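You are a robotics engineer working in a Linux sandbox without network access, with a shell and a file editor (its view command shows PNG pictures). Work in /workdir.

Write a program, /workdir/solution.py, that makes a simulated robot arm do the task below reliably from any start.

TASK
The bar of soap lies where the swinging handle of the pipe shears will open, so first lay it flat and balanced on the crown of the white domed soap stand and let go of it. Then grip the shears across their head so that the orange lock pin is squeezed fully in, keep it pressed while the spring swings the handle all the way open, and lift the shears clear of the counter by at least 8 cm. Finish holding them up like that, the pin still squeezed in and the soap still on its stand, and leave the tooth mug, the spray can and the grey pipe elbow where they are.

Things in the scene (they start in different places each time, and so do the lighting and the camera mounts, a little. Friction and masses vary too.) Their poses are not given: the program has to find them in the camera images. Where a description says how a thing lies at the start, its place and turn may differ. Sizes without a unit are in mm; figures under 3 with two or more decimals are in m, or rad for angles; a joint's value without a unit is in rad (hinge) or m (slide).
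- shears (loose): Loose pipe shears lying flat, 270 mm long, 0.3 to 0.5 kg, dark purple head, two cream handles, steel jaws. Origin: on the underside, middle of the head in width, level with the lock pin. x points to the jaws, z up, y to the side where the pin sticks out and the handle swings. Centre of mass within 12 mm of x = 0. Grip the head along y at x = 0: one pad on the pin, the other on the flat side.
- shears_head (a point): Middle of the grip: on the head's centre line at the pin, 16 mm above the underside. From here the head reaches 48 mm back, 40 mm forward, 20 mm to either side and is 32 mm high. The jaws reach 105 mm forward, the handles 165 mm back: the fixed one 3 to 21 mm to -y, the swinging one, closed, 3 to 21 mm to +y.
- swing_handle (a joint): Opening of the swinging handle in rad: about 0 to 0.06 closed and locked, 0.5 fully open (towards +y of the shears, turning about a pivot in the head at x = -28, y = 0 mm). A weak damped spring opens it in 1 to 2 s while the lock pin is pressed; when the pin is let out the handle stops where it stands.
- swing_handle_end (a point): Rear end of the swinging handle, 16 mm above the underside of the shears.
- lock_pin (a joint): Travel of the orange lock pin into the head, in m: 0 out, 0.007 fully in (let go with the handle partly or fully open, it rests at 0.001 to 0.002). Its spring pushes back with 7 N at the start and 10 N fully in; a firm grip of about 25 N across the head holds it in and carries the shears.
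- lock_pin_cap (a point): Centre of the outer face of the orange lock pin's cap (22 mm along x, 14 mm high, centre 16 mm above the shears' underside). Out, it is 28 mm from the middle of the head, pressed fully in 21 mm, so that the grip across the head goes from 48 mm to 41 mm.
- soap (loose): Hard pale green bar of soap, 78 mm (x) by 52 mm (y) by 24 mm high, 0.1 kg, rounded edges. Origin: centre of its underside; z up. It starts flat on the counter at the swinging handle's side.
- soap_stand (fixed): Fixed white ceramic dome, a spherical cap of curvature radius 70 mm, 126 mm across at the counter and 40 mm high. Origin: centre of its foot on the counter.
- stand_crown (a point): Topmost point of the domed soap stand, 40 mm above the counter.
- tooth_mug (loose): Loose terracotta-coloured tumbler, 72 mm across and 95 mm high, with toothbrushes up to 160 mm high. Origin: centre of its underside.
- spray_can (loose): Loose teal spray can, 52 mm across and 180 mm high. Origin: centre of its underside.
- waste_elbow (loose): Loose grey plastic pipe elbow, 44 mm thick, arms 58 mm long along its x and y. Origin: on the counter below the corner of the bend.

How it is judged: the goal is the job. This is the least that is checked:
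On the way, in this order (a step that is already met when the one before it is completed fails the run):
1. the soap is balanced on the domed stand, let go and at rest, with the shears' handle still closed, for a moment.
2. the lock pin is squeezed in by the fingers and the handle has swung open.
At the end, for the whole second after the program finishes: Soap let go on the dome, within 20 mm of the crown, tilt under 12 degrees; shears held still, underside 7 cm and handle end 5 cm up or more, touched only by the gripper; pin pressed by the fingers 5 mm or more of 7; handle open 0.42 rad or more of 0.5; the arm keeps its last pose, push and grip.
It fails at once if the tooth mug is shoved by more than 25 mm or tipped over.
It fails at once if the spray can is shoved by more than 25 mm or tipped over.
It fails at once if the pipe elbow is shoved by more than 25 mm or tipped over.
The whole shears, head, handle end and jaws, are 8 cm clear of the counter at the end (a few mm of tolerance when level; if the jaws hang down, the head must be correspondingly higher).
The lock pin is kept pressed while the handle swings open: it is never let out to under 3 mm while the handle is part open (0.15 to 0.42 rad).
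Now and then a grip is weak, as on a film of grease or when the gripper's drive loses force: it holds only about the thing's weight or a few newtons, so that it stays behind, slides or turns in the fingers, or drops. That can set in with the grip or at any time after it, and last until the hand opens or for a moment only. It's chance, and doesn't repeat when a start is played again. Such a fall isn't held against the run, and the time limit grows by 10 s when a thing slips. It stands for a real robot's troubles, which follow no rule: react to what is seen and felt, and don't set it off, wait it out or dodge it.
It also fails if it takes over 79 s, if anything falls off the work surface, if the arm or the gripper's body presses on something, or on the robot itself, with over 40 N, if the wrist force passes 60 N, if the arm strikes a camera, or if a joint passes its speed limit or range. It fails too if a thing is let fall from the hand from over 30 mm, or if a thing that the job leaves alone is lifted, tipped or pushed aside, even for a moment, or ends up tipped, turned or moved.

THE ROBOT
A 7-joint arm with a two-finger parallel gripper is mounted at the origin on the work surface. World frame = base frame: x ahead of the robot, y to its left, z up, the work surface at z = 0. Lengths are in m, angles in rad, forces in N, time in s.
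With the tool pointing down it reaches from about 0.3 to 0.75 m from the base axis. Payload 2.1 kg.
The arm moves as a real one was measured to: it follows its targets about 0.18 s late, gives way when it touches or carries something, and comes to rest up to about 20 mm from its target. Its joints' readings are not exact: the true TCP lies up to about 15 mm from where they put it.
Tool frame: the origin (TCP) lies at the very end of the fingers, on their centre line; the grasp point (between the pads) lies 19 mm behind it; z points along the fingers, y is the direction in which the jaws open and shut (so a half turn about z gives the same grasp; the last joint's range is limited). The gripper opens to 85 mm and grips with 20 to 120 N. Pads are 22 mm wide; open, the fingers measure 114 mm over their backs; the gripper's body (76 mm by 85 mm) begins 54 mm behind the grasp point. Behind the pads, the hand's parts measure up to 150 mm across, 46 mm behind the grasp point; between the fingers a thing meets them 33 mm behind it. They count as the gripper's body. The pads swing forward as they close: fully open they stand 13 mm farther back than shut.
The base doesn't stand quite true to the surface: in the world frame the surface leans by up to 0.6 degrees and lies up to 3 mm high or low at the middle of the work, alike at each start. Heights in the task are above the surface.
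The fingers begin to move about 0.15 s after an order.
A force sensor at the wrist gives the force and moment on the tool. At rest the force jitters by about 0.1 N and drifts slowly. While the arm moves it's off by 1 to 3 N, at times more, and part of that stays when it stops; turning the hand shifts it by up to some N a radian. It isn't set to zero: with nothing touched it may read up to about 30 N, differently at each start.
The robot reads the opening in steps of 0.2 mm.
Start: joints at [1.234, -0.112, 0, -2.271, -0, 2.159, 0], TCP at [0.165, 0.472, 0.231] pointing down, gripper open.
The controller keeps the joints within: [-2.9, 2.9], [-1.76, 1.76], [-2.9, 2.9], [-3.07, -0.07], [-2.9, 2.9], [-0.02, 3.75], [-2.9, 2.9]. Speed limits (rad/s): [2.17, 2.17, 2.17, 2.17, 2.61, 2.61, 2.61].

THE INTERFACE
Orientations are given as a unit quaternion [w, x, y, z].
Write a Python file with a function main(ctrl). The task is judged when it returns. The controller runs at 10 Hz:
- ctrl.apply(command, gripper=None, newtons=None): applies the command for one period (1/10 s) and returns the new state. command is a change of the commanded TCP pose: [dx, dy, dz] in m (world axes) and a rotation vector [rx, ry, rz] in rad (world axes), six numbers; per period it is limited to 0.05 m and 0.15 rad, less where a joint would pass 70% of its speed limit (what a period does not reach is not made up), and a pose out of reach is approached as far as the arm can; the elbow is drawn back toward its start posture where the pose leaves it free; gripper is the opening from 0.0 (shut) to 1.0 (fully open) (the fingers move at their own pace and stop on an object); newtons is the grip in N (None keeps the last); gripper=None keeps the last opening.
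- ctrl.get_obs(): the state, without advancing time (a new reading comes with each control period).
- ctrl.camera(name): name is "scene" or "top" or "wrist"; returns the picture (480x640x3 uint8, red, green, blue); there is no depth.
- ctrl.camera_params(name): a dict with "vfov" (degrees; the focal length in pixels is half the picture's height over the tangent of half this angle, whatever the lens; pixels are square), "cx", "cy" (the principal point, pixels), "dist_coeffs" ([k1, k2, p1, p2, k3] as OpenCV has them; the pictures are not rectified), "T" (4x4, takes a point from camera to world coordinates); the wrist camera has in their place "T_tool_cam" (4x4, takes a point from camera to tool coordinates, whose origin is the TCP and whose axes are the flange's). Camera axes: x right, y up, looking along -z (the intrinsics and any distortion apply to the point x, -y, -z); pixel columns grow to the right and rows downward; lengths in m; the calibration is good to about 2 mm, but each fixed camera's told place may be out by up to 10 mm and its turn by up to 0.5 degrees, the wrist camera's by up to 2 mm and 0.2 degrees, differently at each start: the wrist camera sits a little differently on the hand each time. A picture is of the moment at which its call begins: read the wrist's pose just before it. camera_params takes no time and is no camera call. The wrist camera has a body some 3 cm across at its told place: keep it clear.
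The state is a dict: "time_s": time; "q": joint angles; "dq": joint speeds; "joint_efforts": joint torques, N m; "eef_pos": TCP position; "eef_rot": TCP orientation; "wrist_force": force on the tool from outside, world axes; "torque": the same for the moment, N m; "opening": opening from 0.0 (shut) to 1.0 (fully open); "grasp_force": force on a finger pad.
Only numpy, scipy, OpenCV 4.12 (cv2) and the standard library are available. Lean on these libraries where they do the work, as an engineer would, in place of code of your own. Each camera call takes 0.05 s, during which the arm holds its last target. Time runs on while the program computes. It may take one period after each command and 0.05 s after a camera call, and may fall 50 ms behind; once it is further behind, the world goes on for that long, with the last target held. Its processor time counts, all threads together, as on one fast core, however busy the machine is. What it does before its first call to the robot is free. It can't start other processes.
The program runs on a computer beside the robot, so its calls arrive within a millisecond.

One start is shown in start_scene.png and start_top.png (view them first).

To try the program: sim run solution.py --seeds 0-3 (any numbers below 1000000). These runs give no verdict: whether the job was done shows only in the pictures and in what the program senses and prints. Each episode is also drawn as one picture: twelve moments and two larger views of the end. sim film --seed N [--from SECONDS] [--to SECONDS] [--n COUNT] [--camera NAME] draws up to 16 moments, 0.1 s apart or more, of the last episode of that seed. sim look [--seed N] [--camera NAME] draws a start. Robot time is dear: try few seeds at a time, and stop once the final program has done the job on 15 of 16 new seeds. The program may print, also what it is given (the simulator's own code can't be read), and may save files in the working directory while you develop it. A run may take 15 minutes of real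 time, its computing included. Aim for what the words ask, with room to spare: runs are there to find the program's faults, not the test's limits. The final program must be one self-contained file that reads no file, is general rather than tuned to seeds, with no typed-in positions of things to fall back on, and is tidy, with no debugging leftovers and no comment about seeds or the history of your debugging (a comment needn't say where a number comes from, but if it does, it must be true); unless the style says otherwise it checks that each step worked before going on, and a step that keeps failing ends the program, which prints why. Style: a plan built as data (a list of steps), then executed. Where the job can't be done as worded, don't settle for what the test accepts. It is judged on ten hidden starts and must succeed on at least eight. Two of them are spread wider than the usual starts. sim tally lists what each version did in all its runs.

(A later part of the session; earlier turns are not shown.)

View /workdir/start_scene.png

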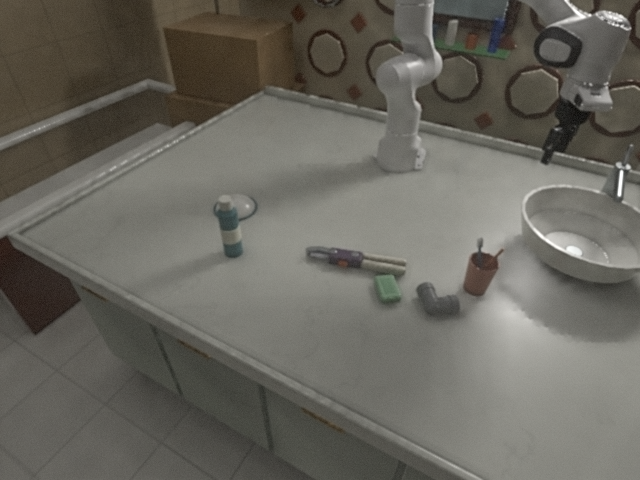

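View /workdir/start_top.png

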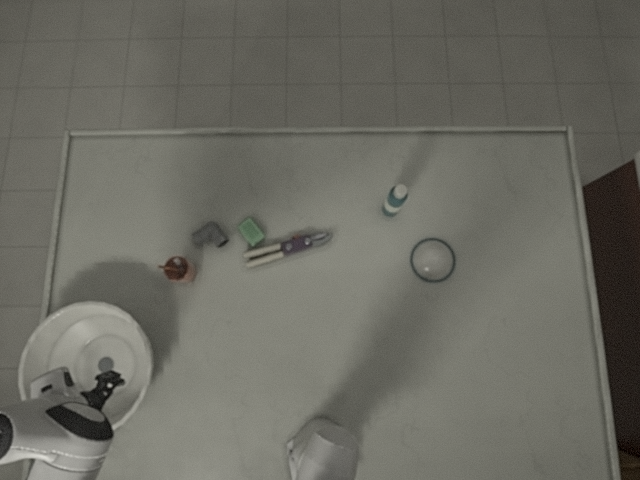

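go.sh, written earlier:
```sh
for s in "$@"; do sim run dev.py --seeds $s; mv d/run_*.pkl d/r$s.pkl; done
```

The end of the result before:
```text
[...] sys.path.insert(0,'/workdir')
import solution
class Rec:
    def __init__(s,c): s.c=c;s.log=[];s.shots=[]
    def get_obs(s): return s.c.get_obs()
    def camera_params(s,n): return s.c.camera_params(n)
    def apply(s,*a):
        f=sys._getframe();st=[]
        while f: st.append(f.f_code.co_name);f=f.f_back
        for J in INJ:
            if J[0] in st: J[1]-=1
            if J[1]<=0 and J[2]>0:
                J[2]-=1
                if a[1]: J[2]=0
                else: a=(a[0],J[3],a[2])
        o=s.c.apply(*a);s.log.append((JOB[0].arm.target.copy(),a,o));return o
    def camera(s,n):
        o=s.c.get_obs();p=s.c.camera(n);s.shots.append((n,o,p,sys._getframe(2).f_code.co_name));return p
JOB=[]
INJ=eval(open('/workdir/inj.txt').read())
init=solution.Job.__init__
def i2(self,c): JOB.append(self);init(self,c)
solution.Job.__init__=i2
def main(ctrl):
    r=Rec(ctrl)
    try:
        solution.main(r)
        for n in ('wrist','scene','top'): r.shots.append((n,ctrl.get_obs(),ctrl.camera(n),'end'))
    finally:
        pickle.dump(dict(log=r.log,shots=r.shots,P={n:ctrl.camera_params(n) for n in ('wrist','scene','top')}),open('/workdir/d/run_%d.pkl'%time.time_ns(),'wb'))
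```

```bash
cd /workdir && echo "[['carry_soap',11,3,.8],['lift_shears',20,3,.7]]" > inj.txt && sh go.sh 2; echo "[]" > inj.txt; ls -t pics | head -3
```

```text
seed 2: ran (62.18 s, 0.08 s of it while the program computed)
  peaks (forces smoothed over 0.04 s; joint_speed as a share of its limit): {'wrist_N': 11.56, 'joint_speed': 0.46}
  printed:
      0.0 s  survey the counter
      0.0 s  refine the map
      3.2 s  grip the soap
      pitch 0 and roll 0 degrees, 27 mm clear of the spray can
      8.9 s  lift the soap
     10.3 s  carry the soap
      failed: the fingers are 68 mm apart, not on the soap
     11.7 s  find the soap again
     15.5 s  grip the soap
      pitch 0 and roll 0 degrees, 34 mm clear of the shears
     21.1 s  lift the soap
     22.6 s  carry the soap
     24.5 s  set the soap down
     27.9 s  let go of the soap
     29.4 s  check its balance
      1.3 mm from the crown, tilted 4 degrees
     30.5 s  look at the shears
     33.6 s  squeeze the pin
      pitch 0 and roll 0 degrees, 95 mm clear of the spray can
     39.4 s  let the handle swing
      handle open 0.48 rad
     41.2 s  lift the shears
      failed: the pin is 5.7 mm short of fully in
     43.3 s  find the shears again
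     46.0 s  look at the shears
     50.8 s  squeeze the pin
      pitch 0 and roll 0 degrees, 170 mm clear of the toothbrushes
     56.7 s  let the handle swing
      handle open 0.50 rad
     57.4 s  lift the shears
     59.5 s  check the hold
      122 mm up, handle open 0.50 rad, fingers 38.9 mm apart
     60.7 s  done
seed 2 drawn, picture: /workdir/pics/film_22_2.png
1 run
film_22_2.png
part_8_2.png
part_7_2.png
```

View /workdir/pics/film_22_2.png

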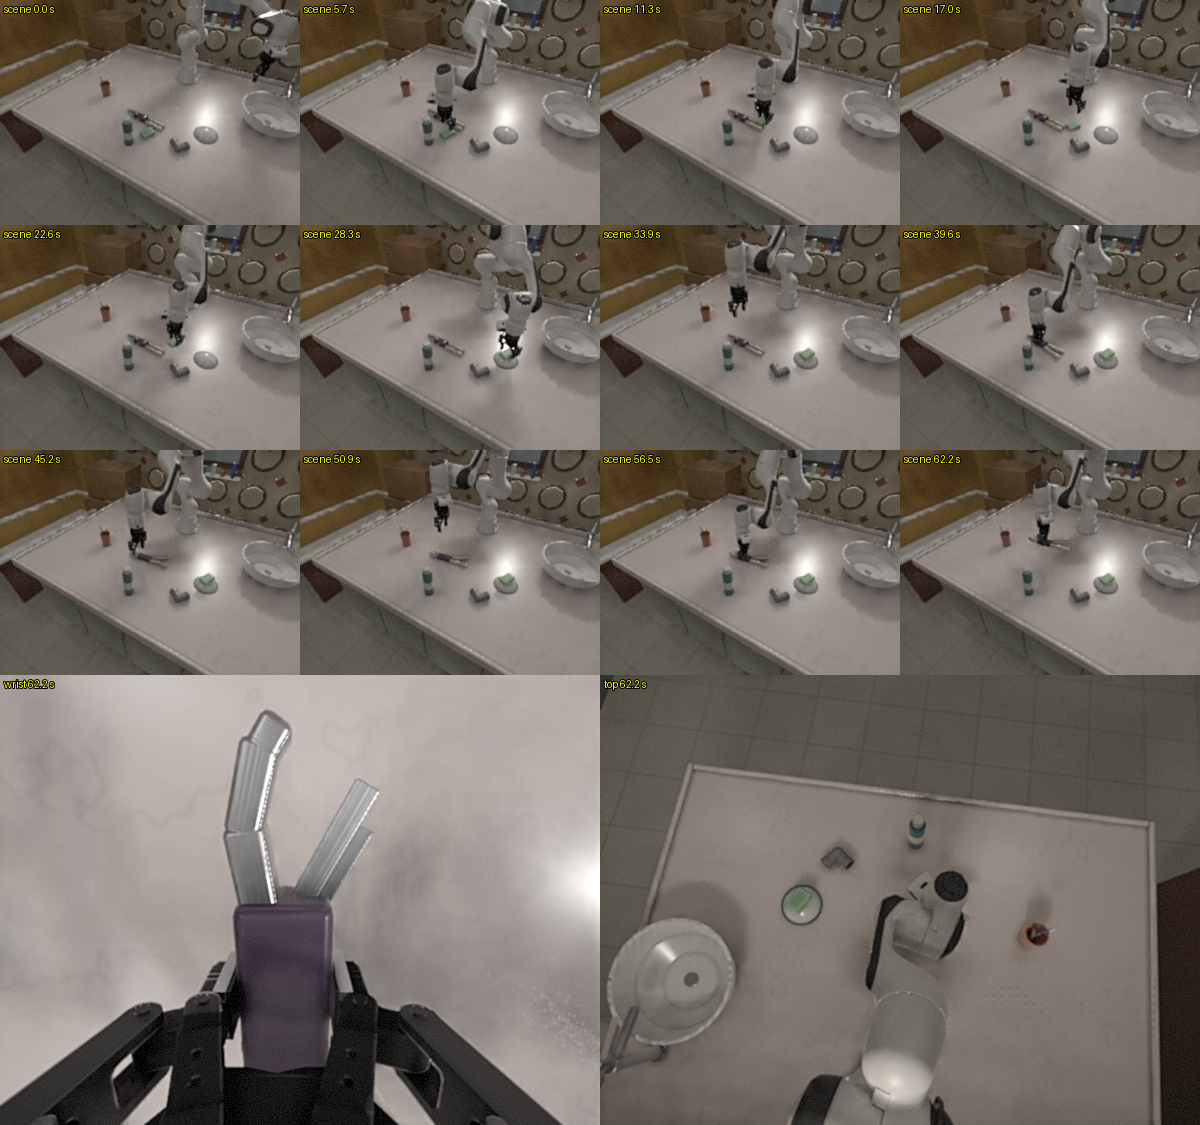

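```bash
cd /workdir && md5sum solution.py && sim run solution.py --seeds 1000-1003
```

```text
3206a1bef3d00e5f37aa594ee5815122  solution.py
seed 1000: ran (33.73 s, 0.08 s of it while the program computed)
  peaks (forces smoothed over 0.04 s; joint_speed as a share of its limit): {'wrist_N': 11.99, 'joint_speed': 0.31}
  printed:
      0.0 s  survey the counter
      0.0 s  refine the map
      2.6 s  grip the soap
      pitch 0 and roll 0 degrees, 28 mm clear of the shears
      8.3 s  lift the soap
      9.7 s  carry the soap
     11.6 s  set the soap down
     15.0 s  let go of the soap
     16.5 s  check its balance
      1.2 mm from the crown, tilted 1 degrees
     17.6 s  look at the shears
     21.5 s  squeeze the pin
      pitch 0 and roll 0 degrees, 145 mm clear of the spray can
     27.3 s  let the handle swing
      handle open 0.49 rad
     29.1 s  lift the shears
     31.2 s  check the hold
      120 mm up, handle open 0.49 rad, fingers 38.9 mm apart
     32.4 s  done
seed 1001: ran (33.02 s, 0.07 s of it while the program computed)
  peaks (forces smoothed over 0.04 s; joint_speed as a share of its limit): {'wrist_N': 11.88, 'joint_speed': 0.23}
  printed:
      0.0 s  survey the counter
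      0.0 s  refine the map
      2.6 s  grip the soap
      pitch 0 and roll 0 degrees, 23 mm clear of the shears
      8.3 s  lift the soap
      9.7 s  carry the soap
     11.4 s  set the soap down
     14.7 s  let go of the soap
     16.2 s  check its balance
      1.1 mm from the crown, tilted 1 degrees
     17.3 s  look at the shears
     20.6 s  squeeze the pin
      pitch 0 and roll 0 degrees, 132 mm clear of the spray can
     26.6 s  let the handle swing
      handle open 0.48 rad
     28.4 s  lift the shears
     30.5 s  check the hold
      118 mm up, handle open 0.48 rad, fingers 38.7 mm apart
     31.7 s  done
seed 1002: ran (35.04 s, 0.09 s of it while the program computed)
  peaks (forces smoothed over 0.04 s; joint_speed as a share of its limit): {'wrist_N': 12.95, 'joint_speed': 0.37}
  printed:
      0.0 s  survey the counter
      0.0 s  refine the map
      3.3 s  grip the soap
      pitch 0 and roll 0 degrees, 28 mm clear of the shears
      9.0 s  lift the soap
     10.4 s  carry the soap
     13.4 s  set the soap down
     16.8 s  let go of the soap
     18.3 s  check its balance
      1.0 mm from the crown, tilted 1 degrees
     19.4 s  look at the shears
     22.8 s  squeeze the pin
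      pitch 0 and roll 0 degrees, 78 mm clear of the toothbrushes
     28.6 s  let the handle swing
      handle open 0.49 rad
     30.4 s  lift the shears
     32.5 s  check the hold
      120 mm up, handle open 0.50 rad, fingers 38.7 mm apart
     33.7 s  done
seed 1003: ran (34.94 s, 0.09 s of it while the program computed)
  peaks (forces smoothed over 0.04 s; joint_speed as a share of its limit): {'wrist_N': 12.05, 'joint_speed': 0.33}
  printed:
      0.0 s  survey the counter
      0.0 s  refine the map
      2.9 s  grip the soap
      pitch 0 and roll 0 degrees, 39 mm clear of the shears
      8.7 s  lift the soap
     10.1 s  carry the soap
     12.7 s  set the soap down
     16.4 s  let go of the soap
     17.9 s  check its balance
      0.6 mm from the crown, tilted 1 degrees
     19.0 s  look at the shears
     22.7 s  squeeze the pin
      pitch 0 and roll 0 degrees, 49 mm clear of the toothbrushes
     28.5 s  let the handle swing
      handle open 0.48 rad
     30.3 s  lift the shears
     32.4 s  check the hold
      120 mm up, handle open 0.49 rad, fingers 38.9 mm apart
     33.6 s  done
seed 1000 drawn, picture: /workdir/pics/film_26_1000.png
seed 1001 drawn, picture: /workdir/pics/film_26_1001.png
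seed 1002 drawn, picture: /workdir/pics/film_26_1002.png
seed 1003 drawn, picture: /workdir/pics/film_26_1003.png
4 run
```

View /workdir/pics/film_26_1000.png

View /workdir/pics/film_26_1001.png

View /workdir/pics/film_26_1002.png

View /workdir/pics/film_26_1003.png

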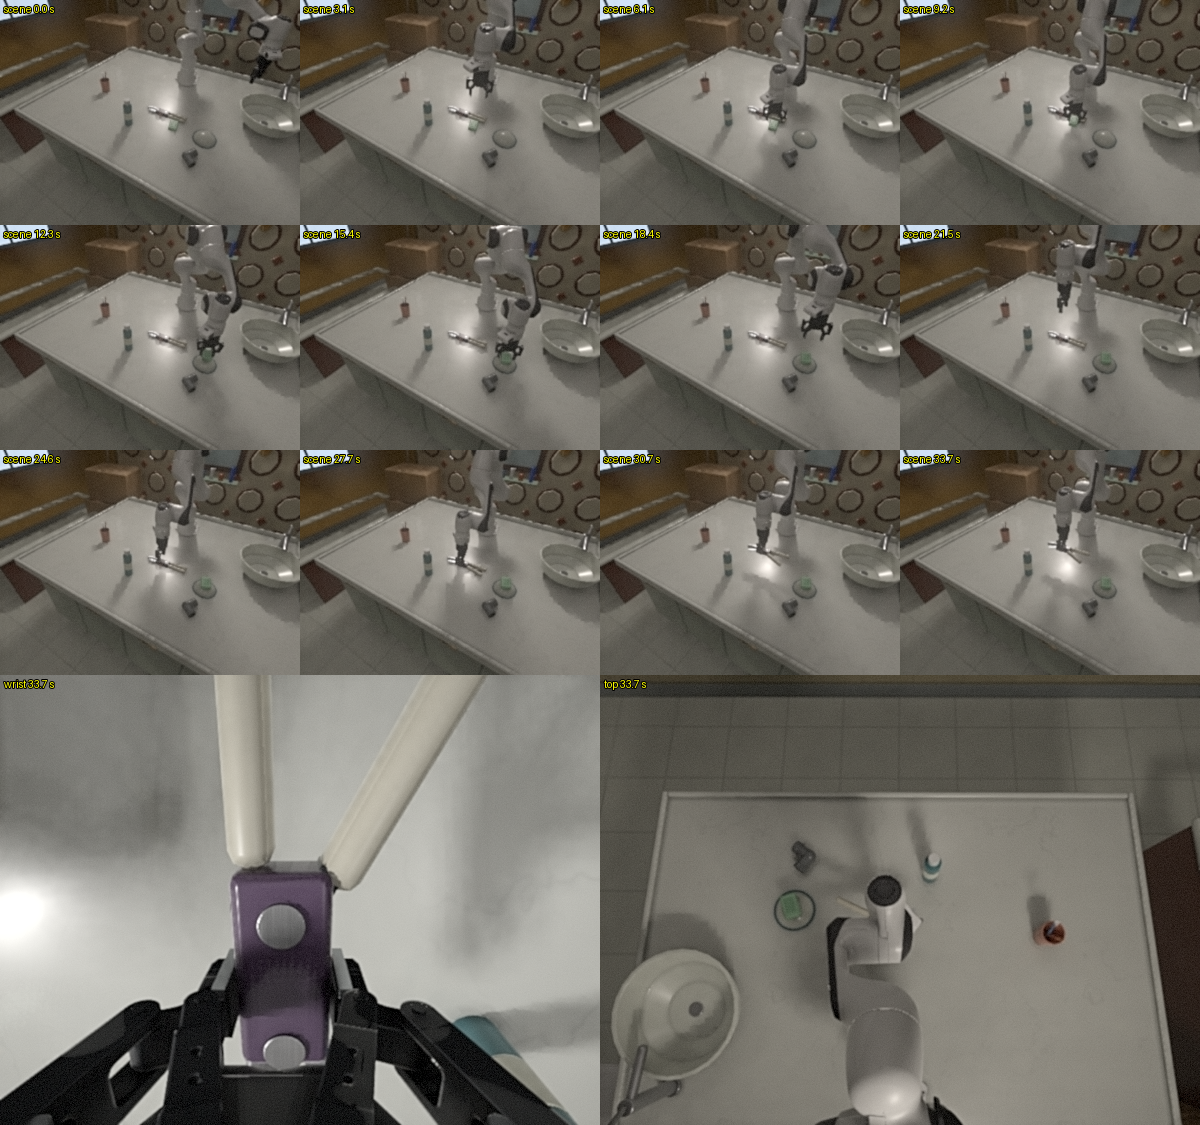

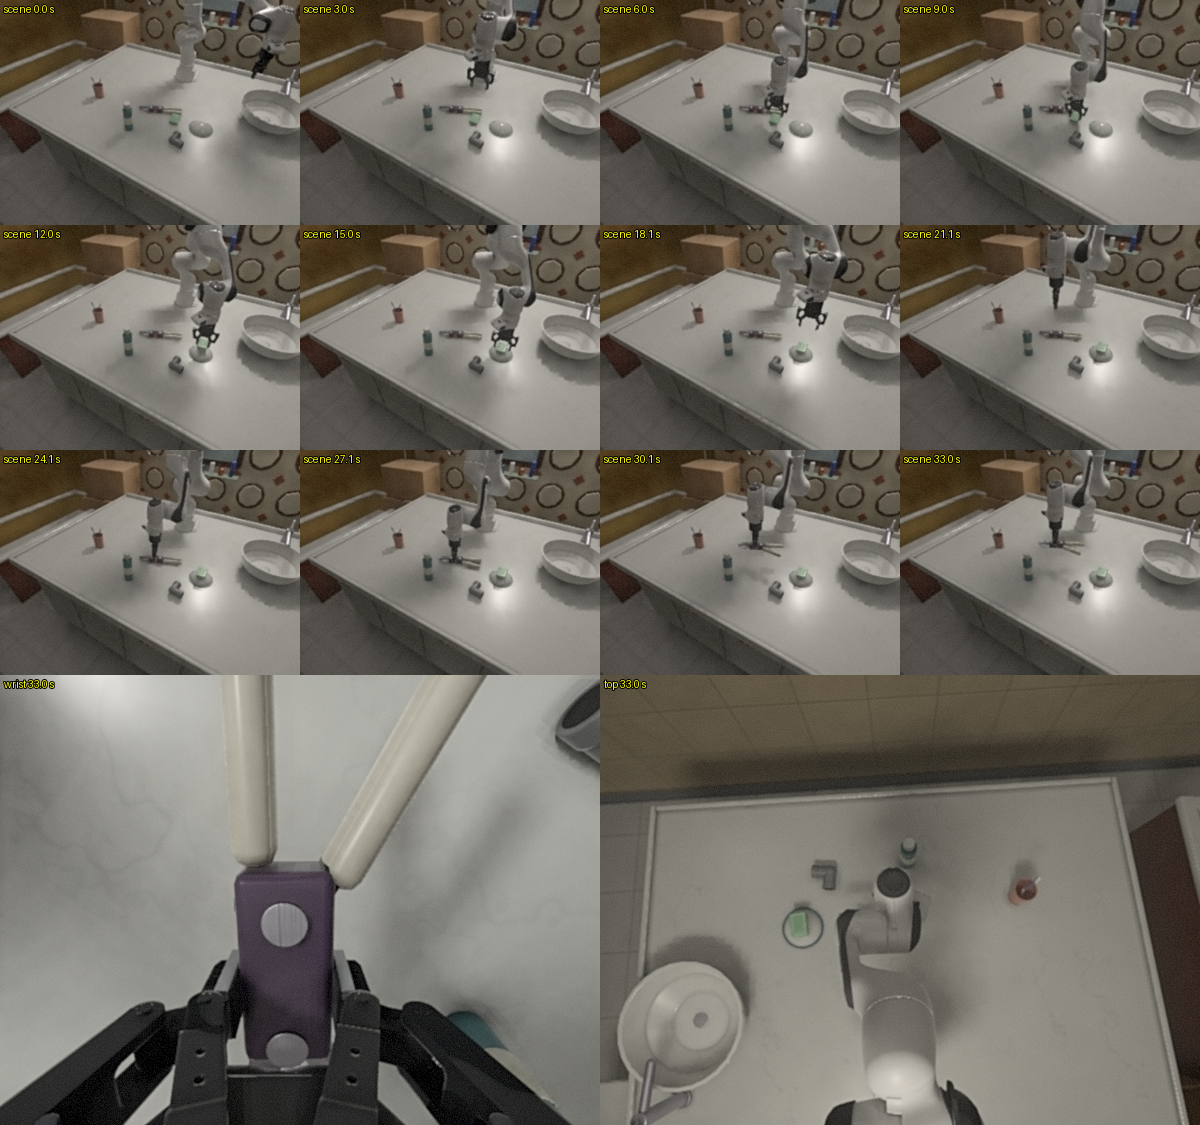

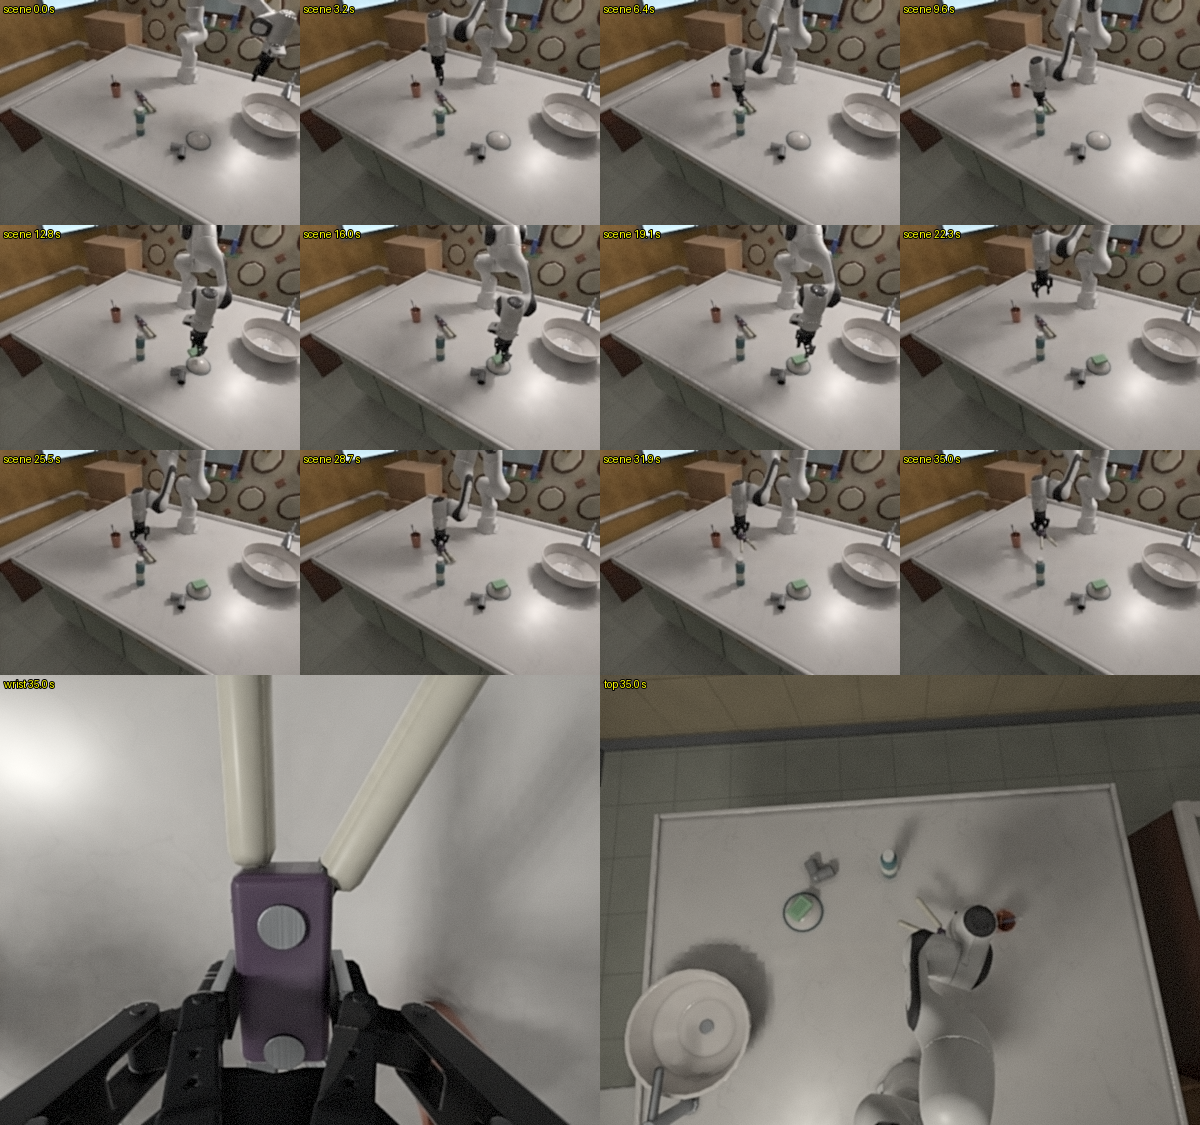

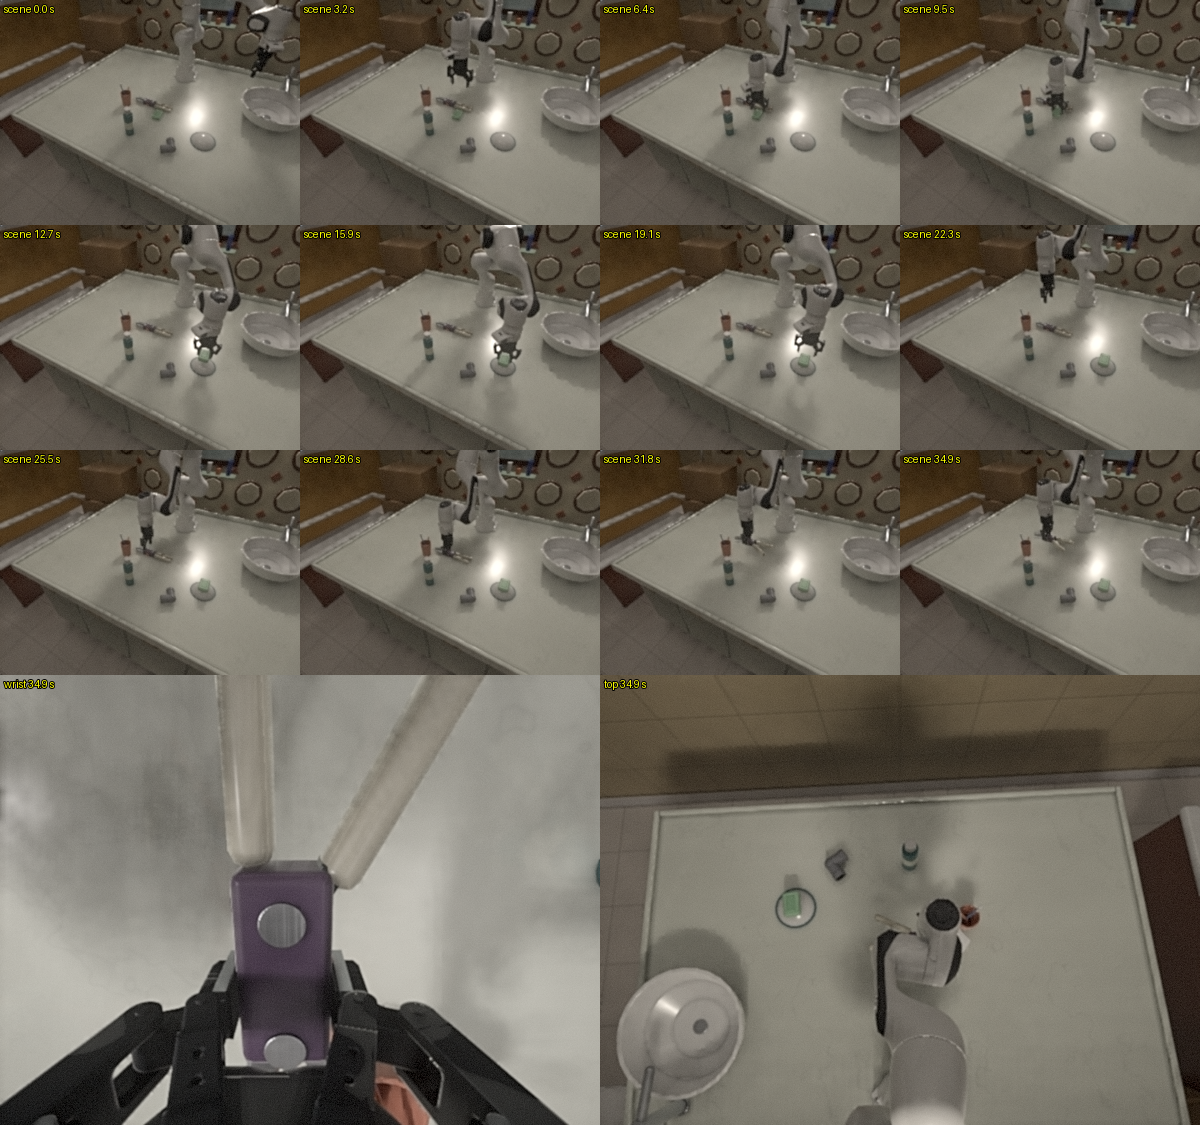

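```bash
cd /workdir && sim run solution.py --seeds 1004-1007
```

```text
seed 1004: ran (37.14 s, 0.09 s of it while the program computed)
  peaks (forces smoothed over 0.04 s; joint_speed as a share of its limit): {'wrist_N': 11.31, 'joint_speed': 0.55}
  printed:
      0.0 s  survey the counter
      0.0 s  refine the map
      3.0 s  grip the soap
      pitch 0 and roll 0 degrees, 43 mm clear of the shears
      8.6 s  lift the soap
     10.0 s  carry the soap
     13.4 s  set the soap down
     18.5 s  let go of the soap
     20.0 s  check its balance
      0.6 mm from the crown, tilted 2 degrees
     21.1 s  look at the shears
     24.8 s  squeeze the pin
      pitch 0 and roll 0 degrees, 81 mm clear of the spray can
     30.7 s  let the handle swing
      handle open 0.49 rad
     32.5 s  lift the shears
     34.6 s  check the hold
      118 mm up, handle open 0.49 rad, fingers 38.7 mm apart
     35.8 s  done
seed 1005: ran (43.63 s, 0.08 s of it while the program computed)
  peaks (forces smoothed over 0.04 s; joint_speed as a share of its limit): {'wrist_N': 13.13, 'joint_speed': 0.31}
  printed:
      0.0 s  survey the counter
      0.0 s  refine the map
      2.5 s  grip the soap
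      pitch 0 and roll 0 degrees, 21 mm clear of the soap stand
      8.1 s  lift the soap
      failed: the fingers are 43 mm apart, not on the soap
      8.9 s  find the soap again
     12.7 s  grip the soap
      pitch 0 and roll 0 degrees, 23 mm clear of the soap stand
     18.4 s  lift the soap
     19.8 s  carry the soap
     21.3 s  set the soap down
     25.5 s  let go of the soap
     27.1 s  check its balance
      1.4 mm from the crown, tilted 0 degrees
     28.1 s  look at the shears
     31.8 s  squeeze the pin
      pitch 0 and roll 0 degrees, 140 mm clear of the soap stand
     37.6 s  let the handle swing
      handle open 0.49 rad
     39.0 s  lift the shears
     41.1 s  check the hold
      119 mm up, handle open 0.51 rad, fingers 38.7 mm apart
     42.3 s  done
seed 1006: ran (34.78 s, 0.08 s of it while the program computed)
  peaks (forces smoothed over 0.04 s; joint_speed as a share of its limit): {'wrist_N': 10.43, 'joint_speed': 0.32}
  printed:
      0.0 s  survey the counter
      0.0 s  refine the map
      3.0 s  grip the soap
      pitch 0 and roll 0 degrees, 21 mm clear of the pipe elbow
      8.7 s  lift the soap
     10.1 s  carry the soap
     13.2 s  set the soap down
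     16.8 s  let go of the soap
     18.3 s  check its balance
      0.7 mm from the crown, tilted 2 degrees
     19.4 s  look at the shears
     22.8 s  squeeze the pin
      pitch 0 and roll 0 degrees, 38 mm clear of the spray can
     28.7 s  let the handle swing
      handle open 0.51 rad
     30.1 s  lift the shears
     32.3 s  check the hold
      120 mm up, handle open 0.50 rad, fingers 38.9 mm apart
     33.5 s  done
seed 1007: ran (35.04 s, 0.09 s of it while the program computed)
  peaks (forces smoothed over 0.04 s; joint_speed as a share of its limit): {'wrist_N': 10.54, 'joint_speed': 0.57}
  printed:
      0.0 s  survey the counter
      0.0 s  refine the map
      2.9 s  grip the soap
      pitch 0 and roll 0 degrees, 35 mm clear of the shears
      8.5 s  lift the soap
      9.9 s  carry the soap
     13.8 s  set the soap down
     17.1 s  let go of the soap
     18.6 s  check its balance
      1.1 mm from the crown, tilted 2 degrees
     19.7 s  look at the shears
     22.9 s  squeeze the pin
      pitch 0 and roll 0 degrees, 117 mm clear of the spray can
     28.6 s  let the handle swing
      handle open 0.48 rad
     30.4 s  lift the shears
     32.5 s  check the hold
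      121 mm up, handle open 0.50 rad, fingers 38.9 mm apart
     33.7 s  done
seed 1004 drawn, picture: /workdir/pics/film_30_1004.png
seed 1005 drawn, picture: /workdir/pics/film_30_1005.png
seed 1006 drawn, picture: /workdir/pics/film_30_1006.png
seed 1007 drawn, picture: /workdir/pics/film_30_1007.png
4 run
```

View /workdir/pics/film_30_1004.png

View /workdir/pics/film_30_1005.png

View /workdir/pics/film_30_1006.png

View /workdir/pics/film_30_1007.png

```bash
cd /workdir && sim film --seed 1005 --from 7.4 --to 10.4 --n 16 --camera wrist
```

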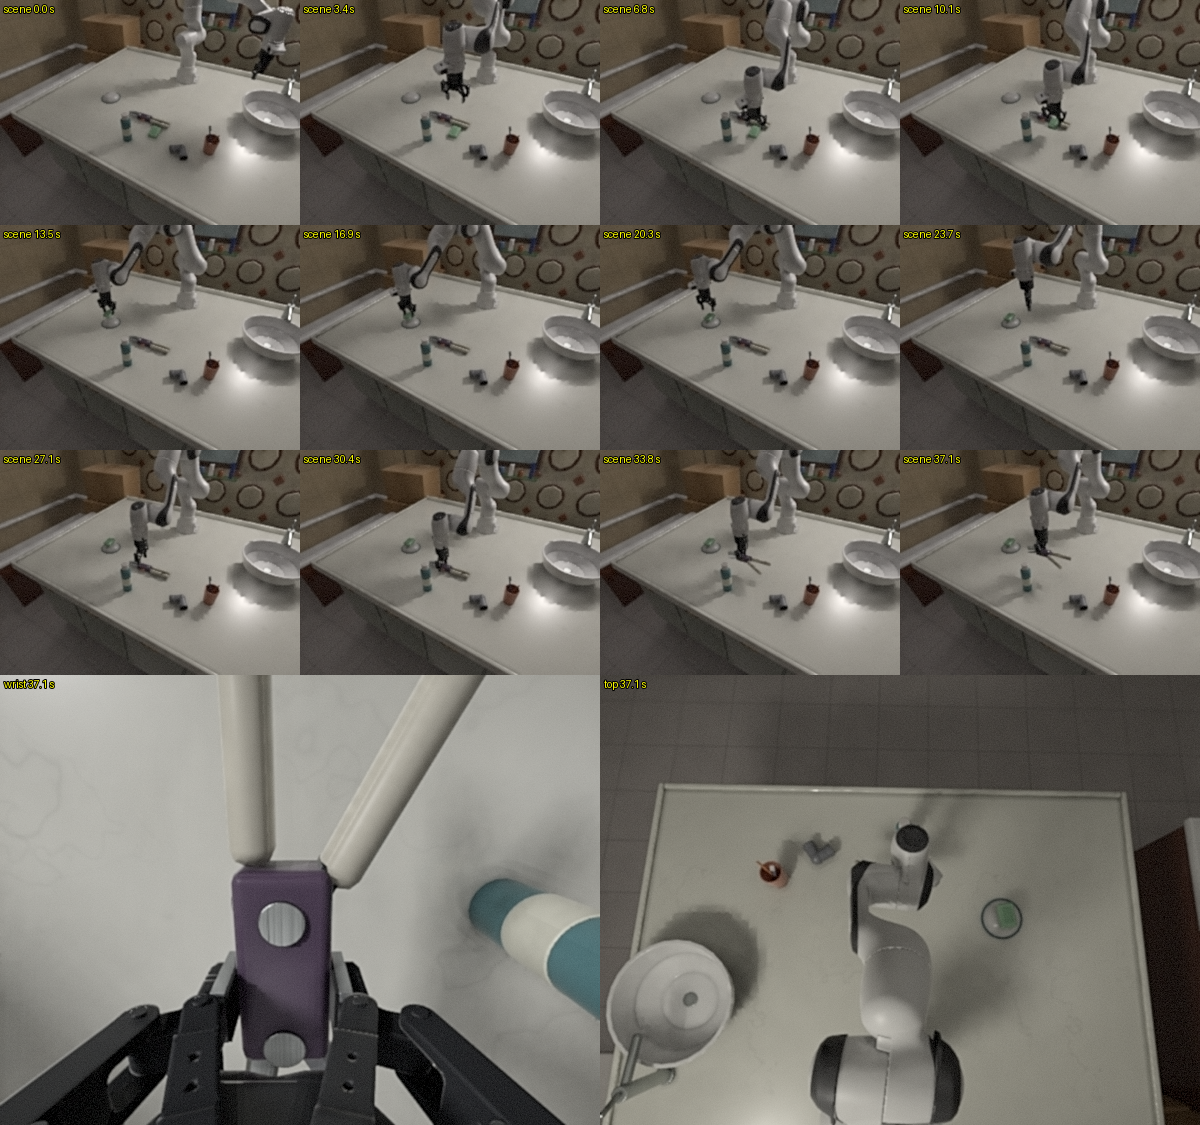

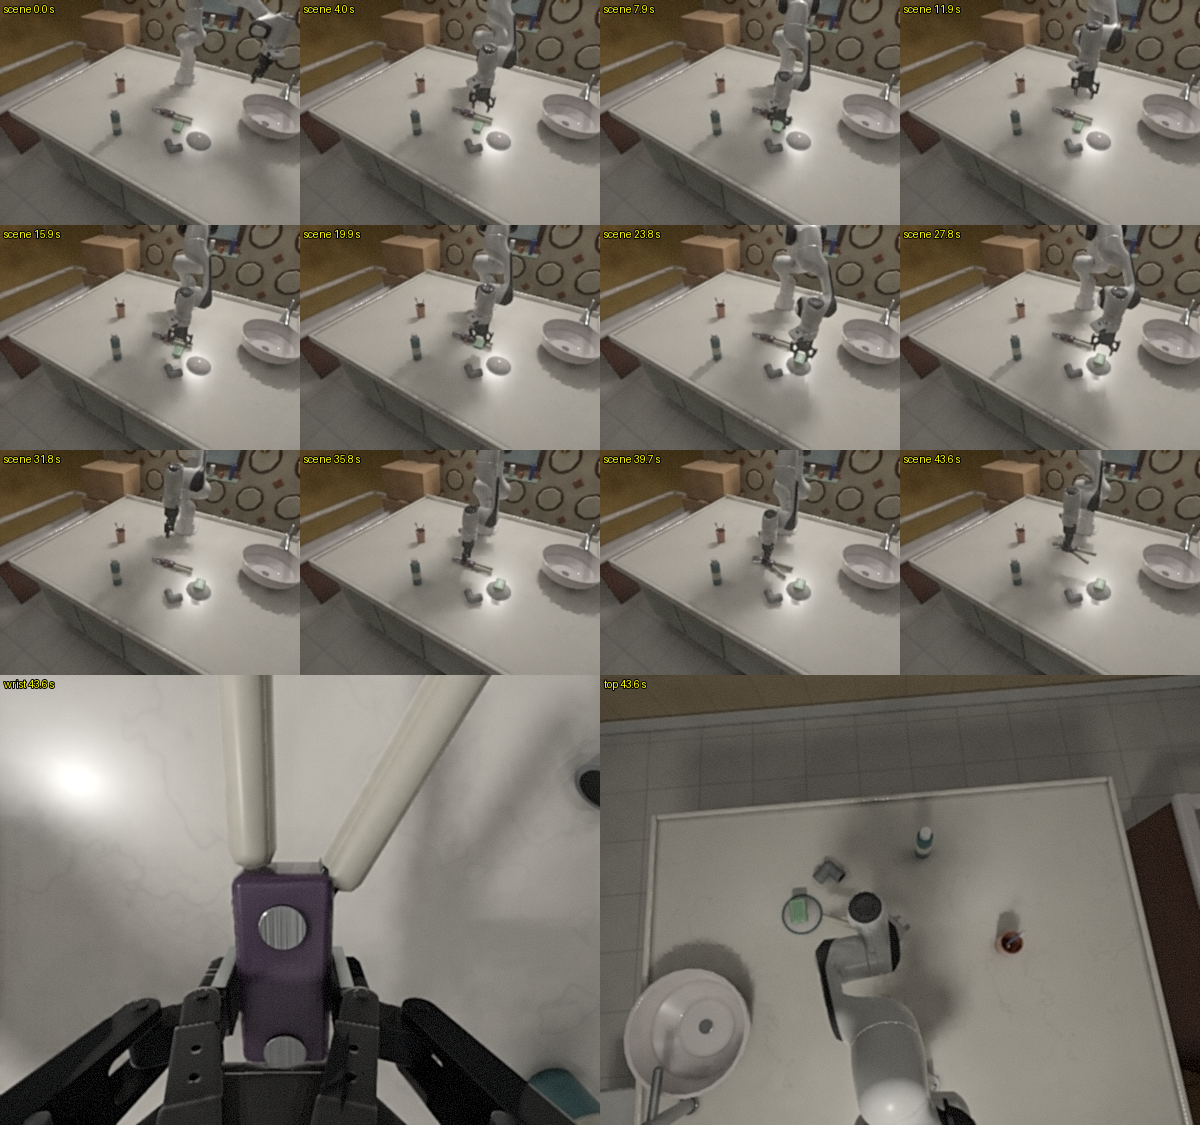

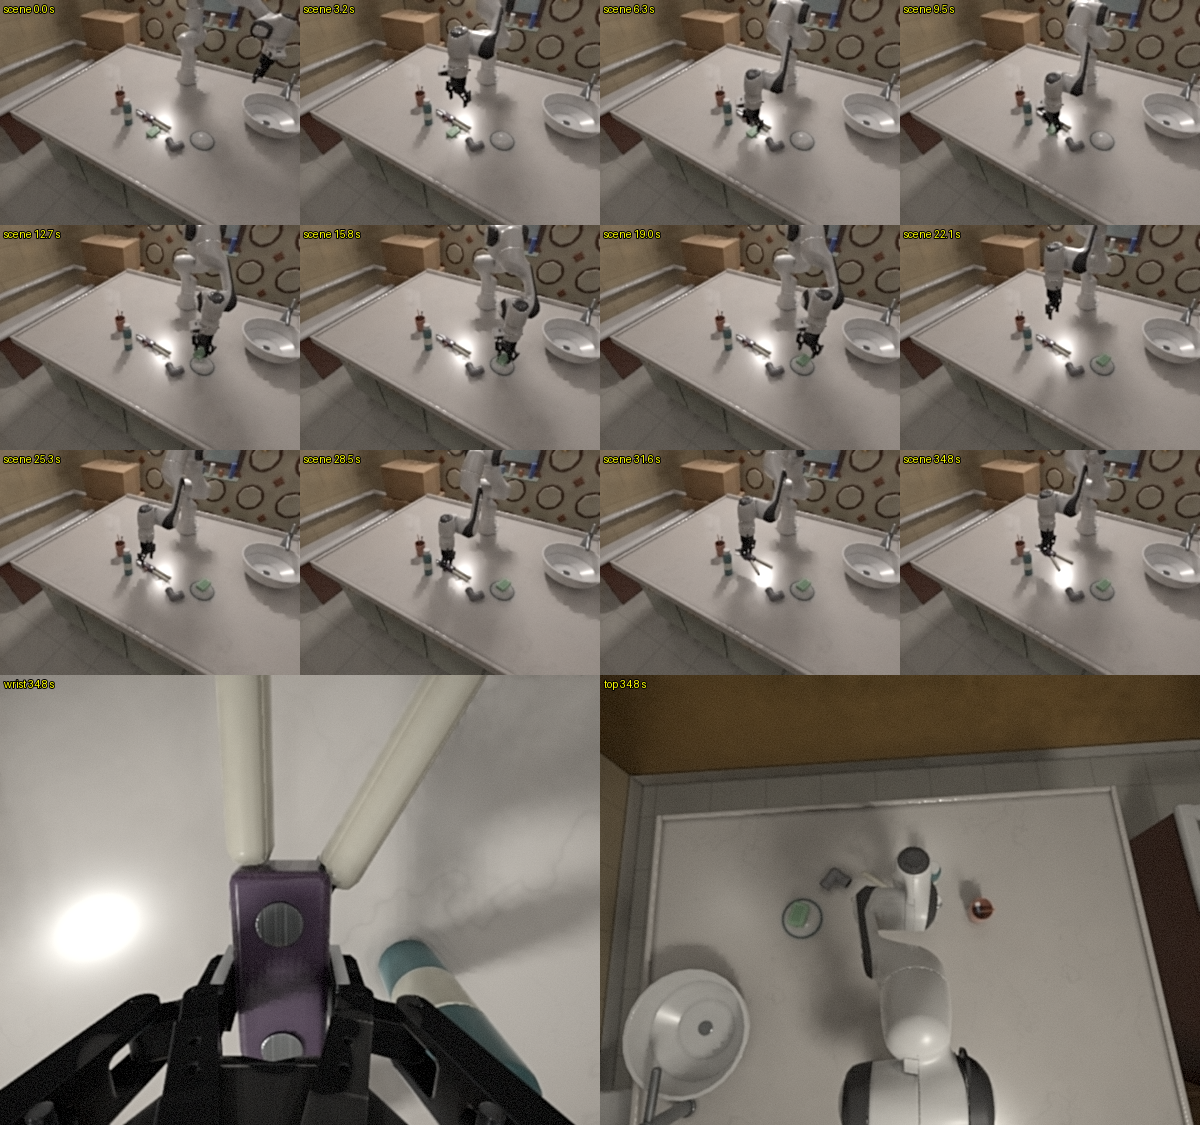

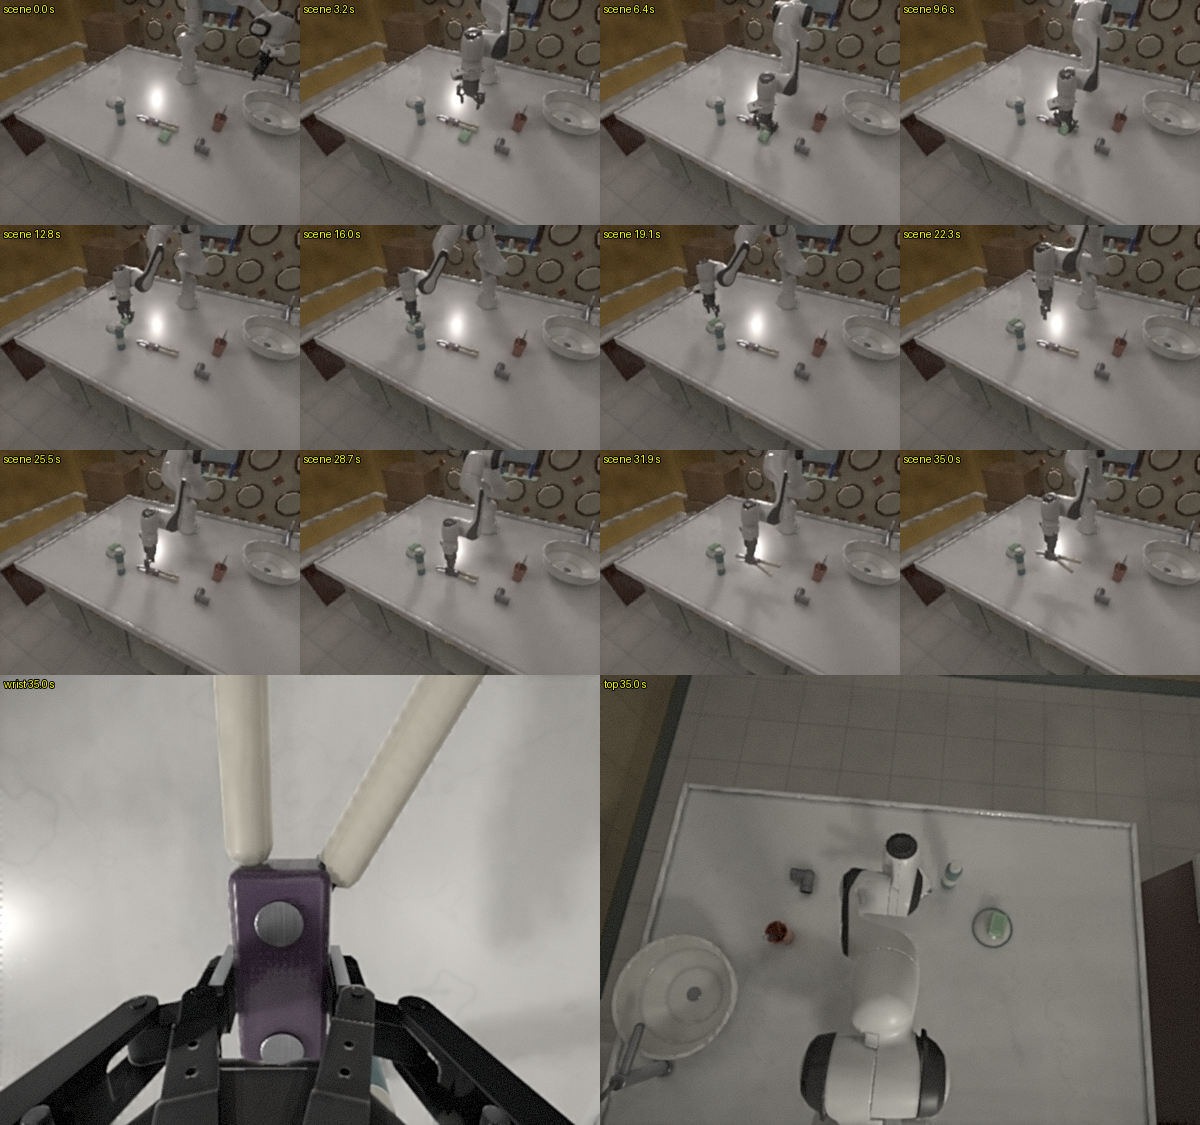

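```text
picture: /workdir/pics/part_9_1005.png
```

View /workdir/pics/part_9_1005.png

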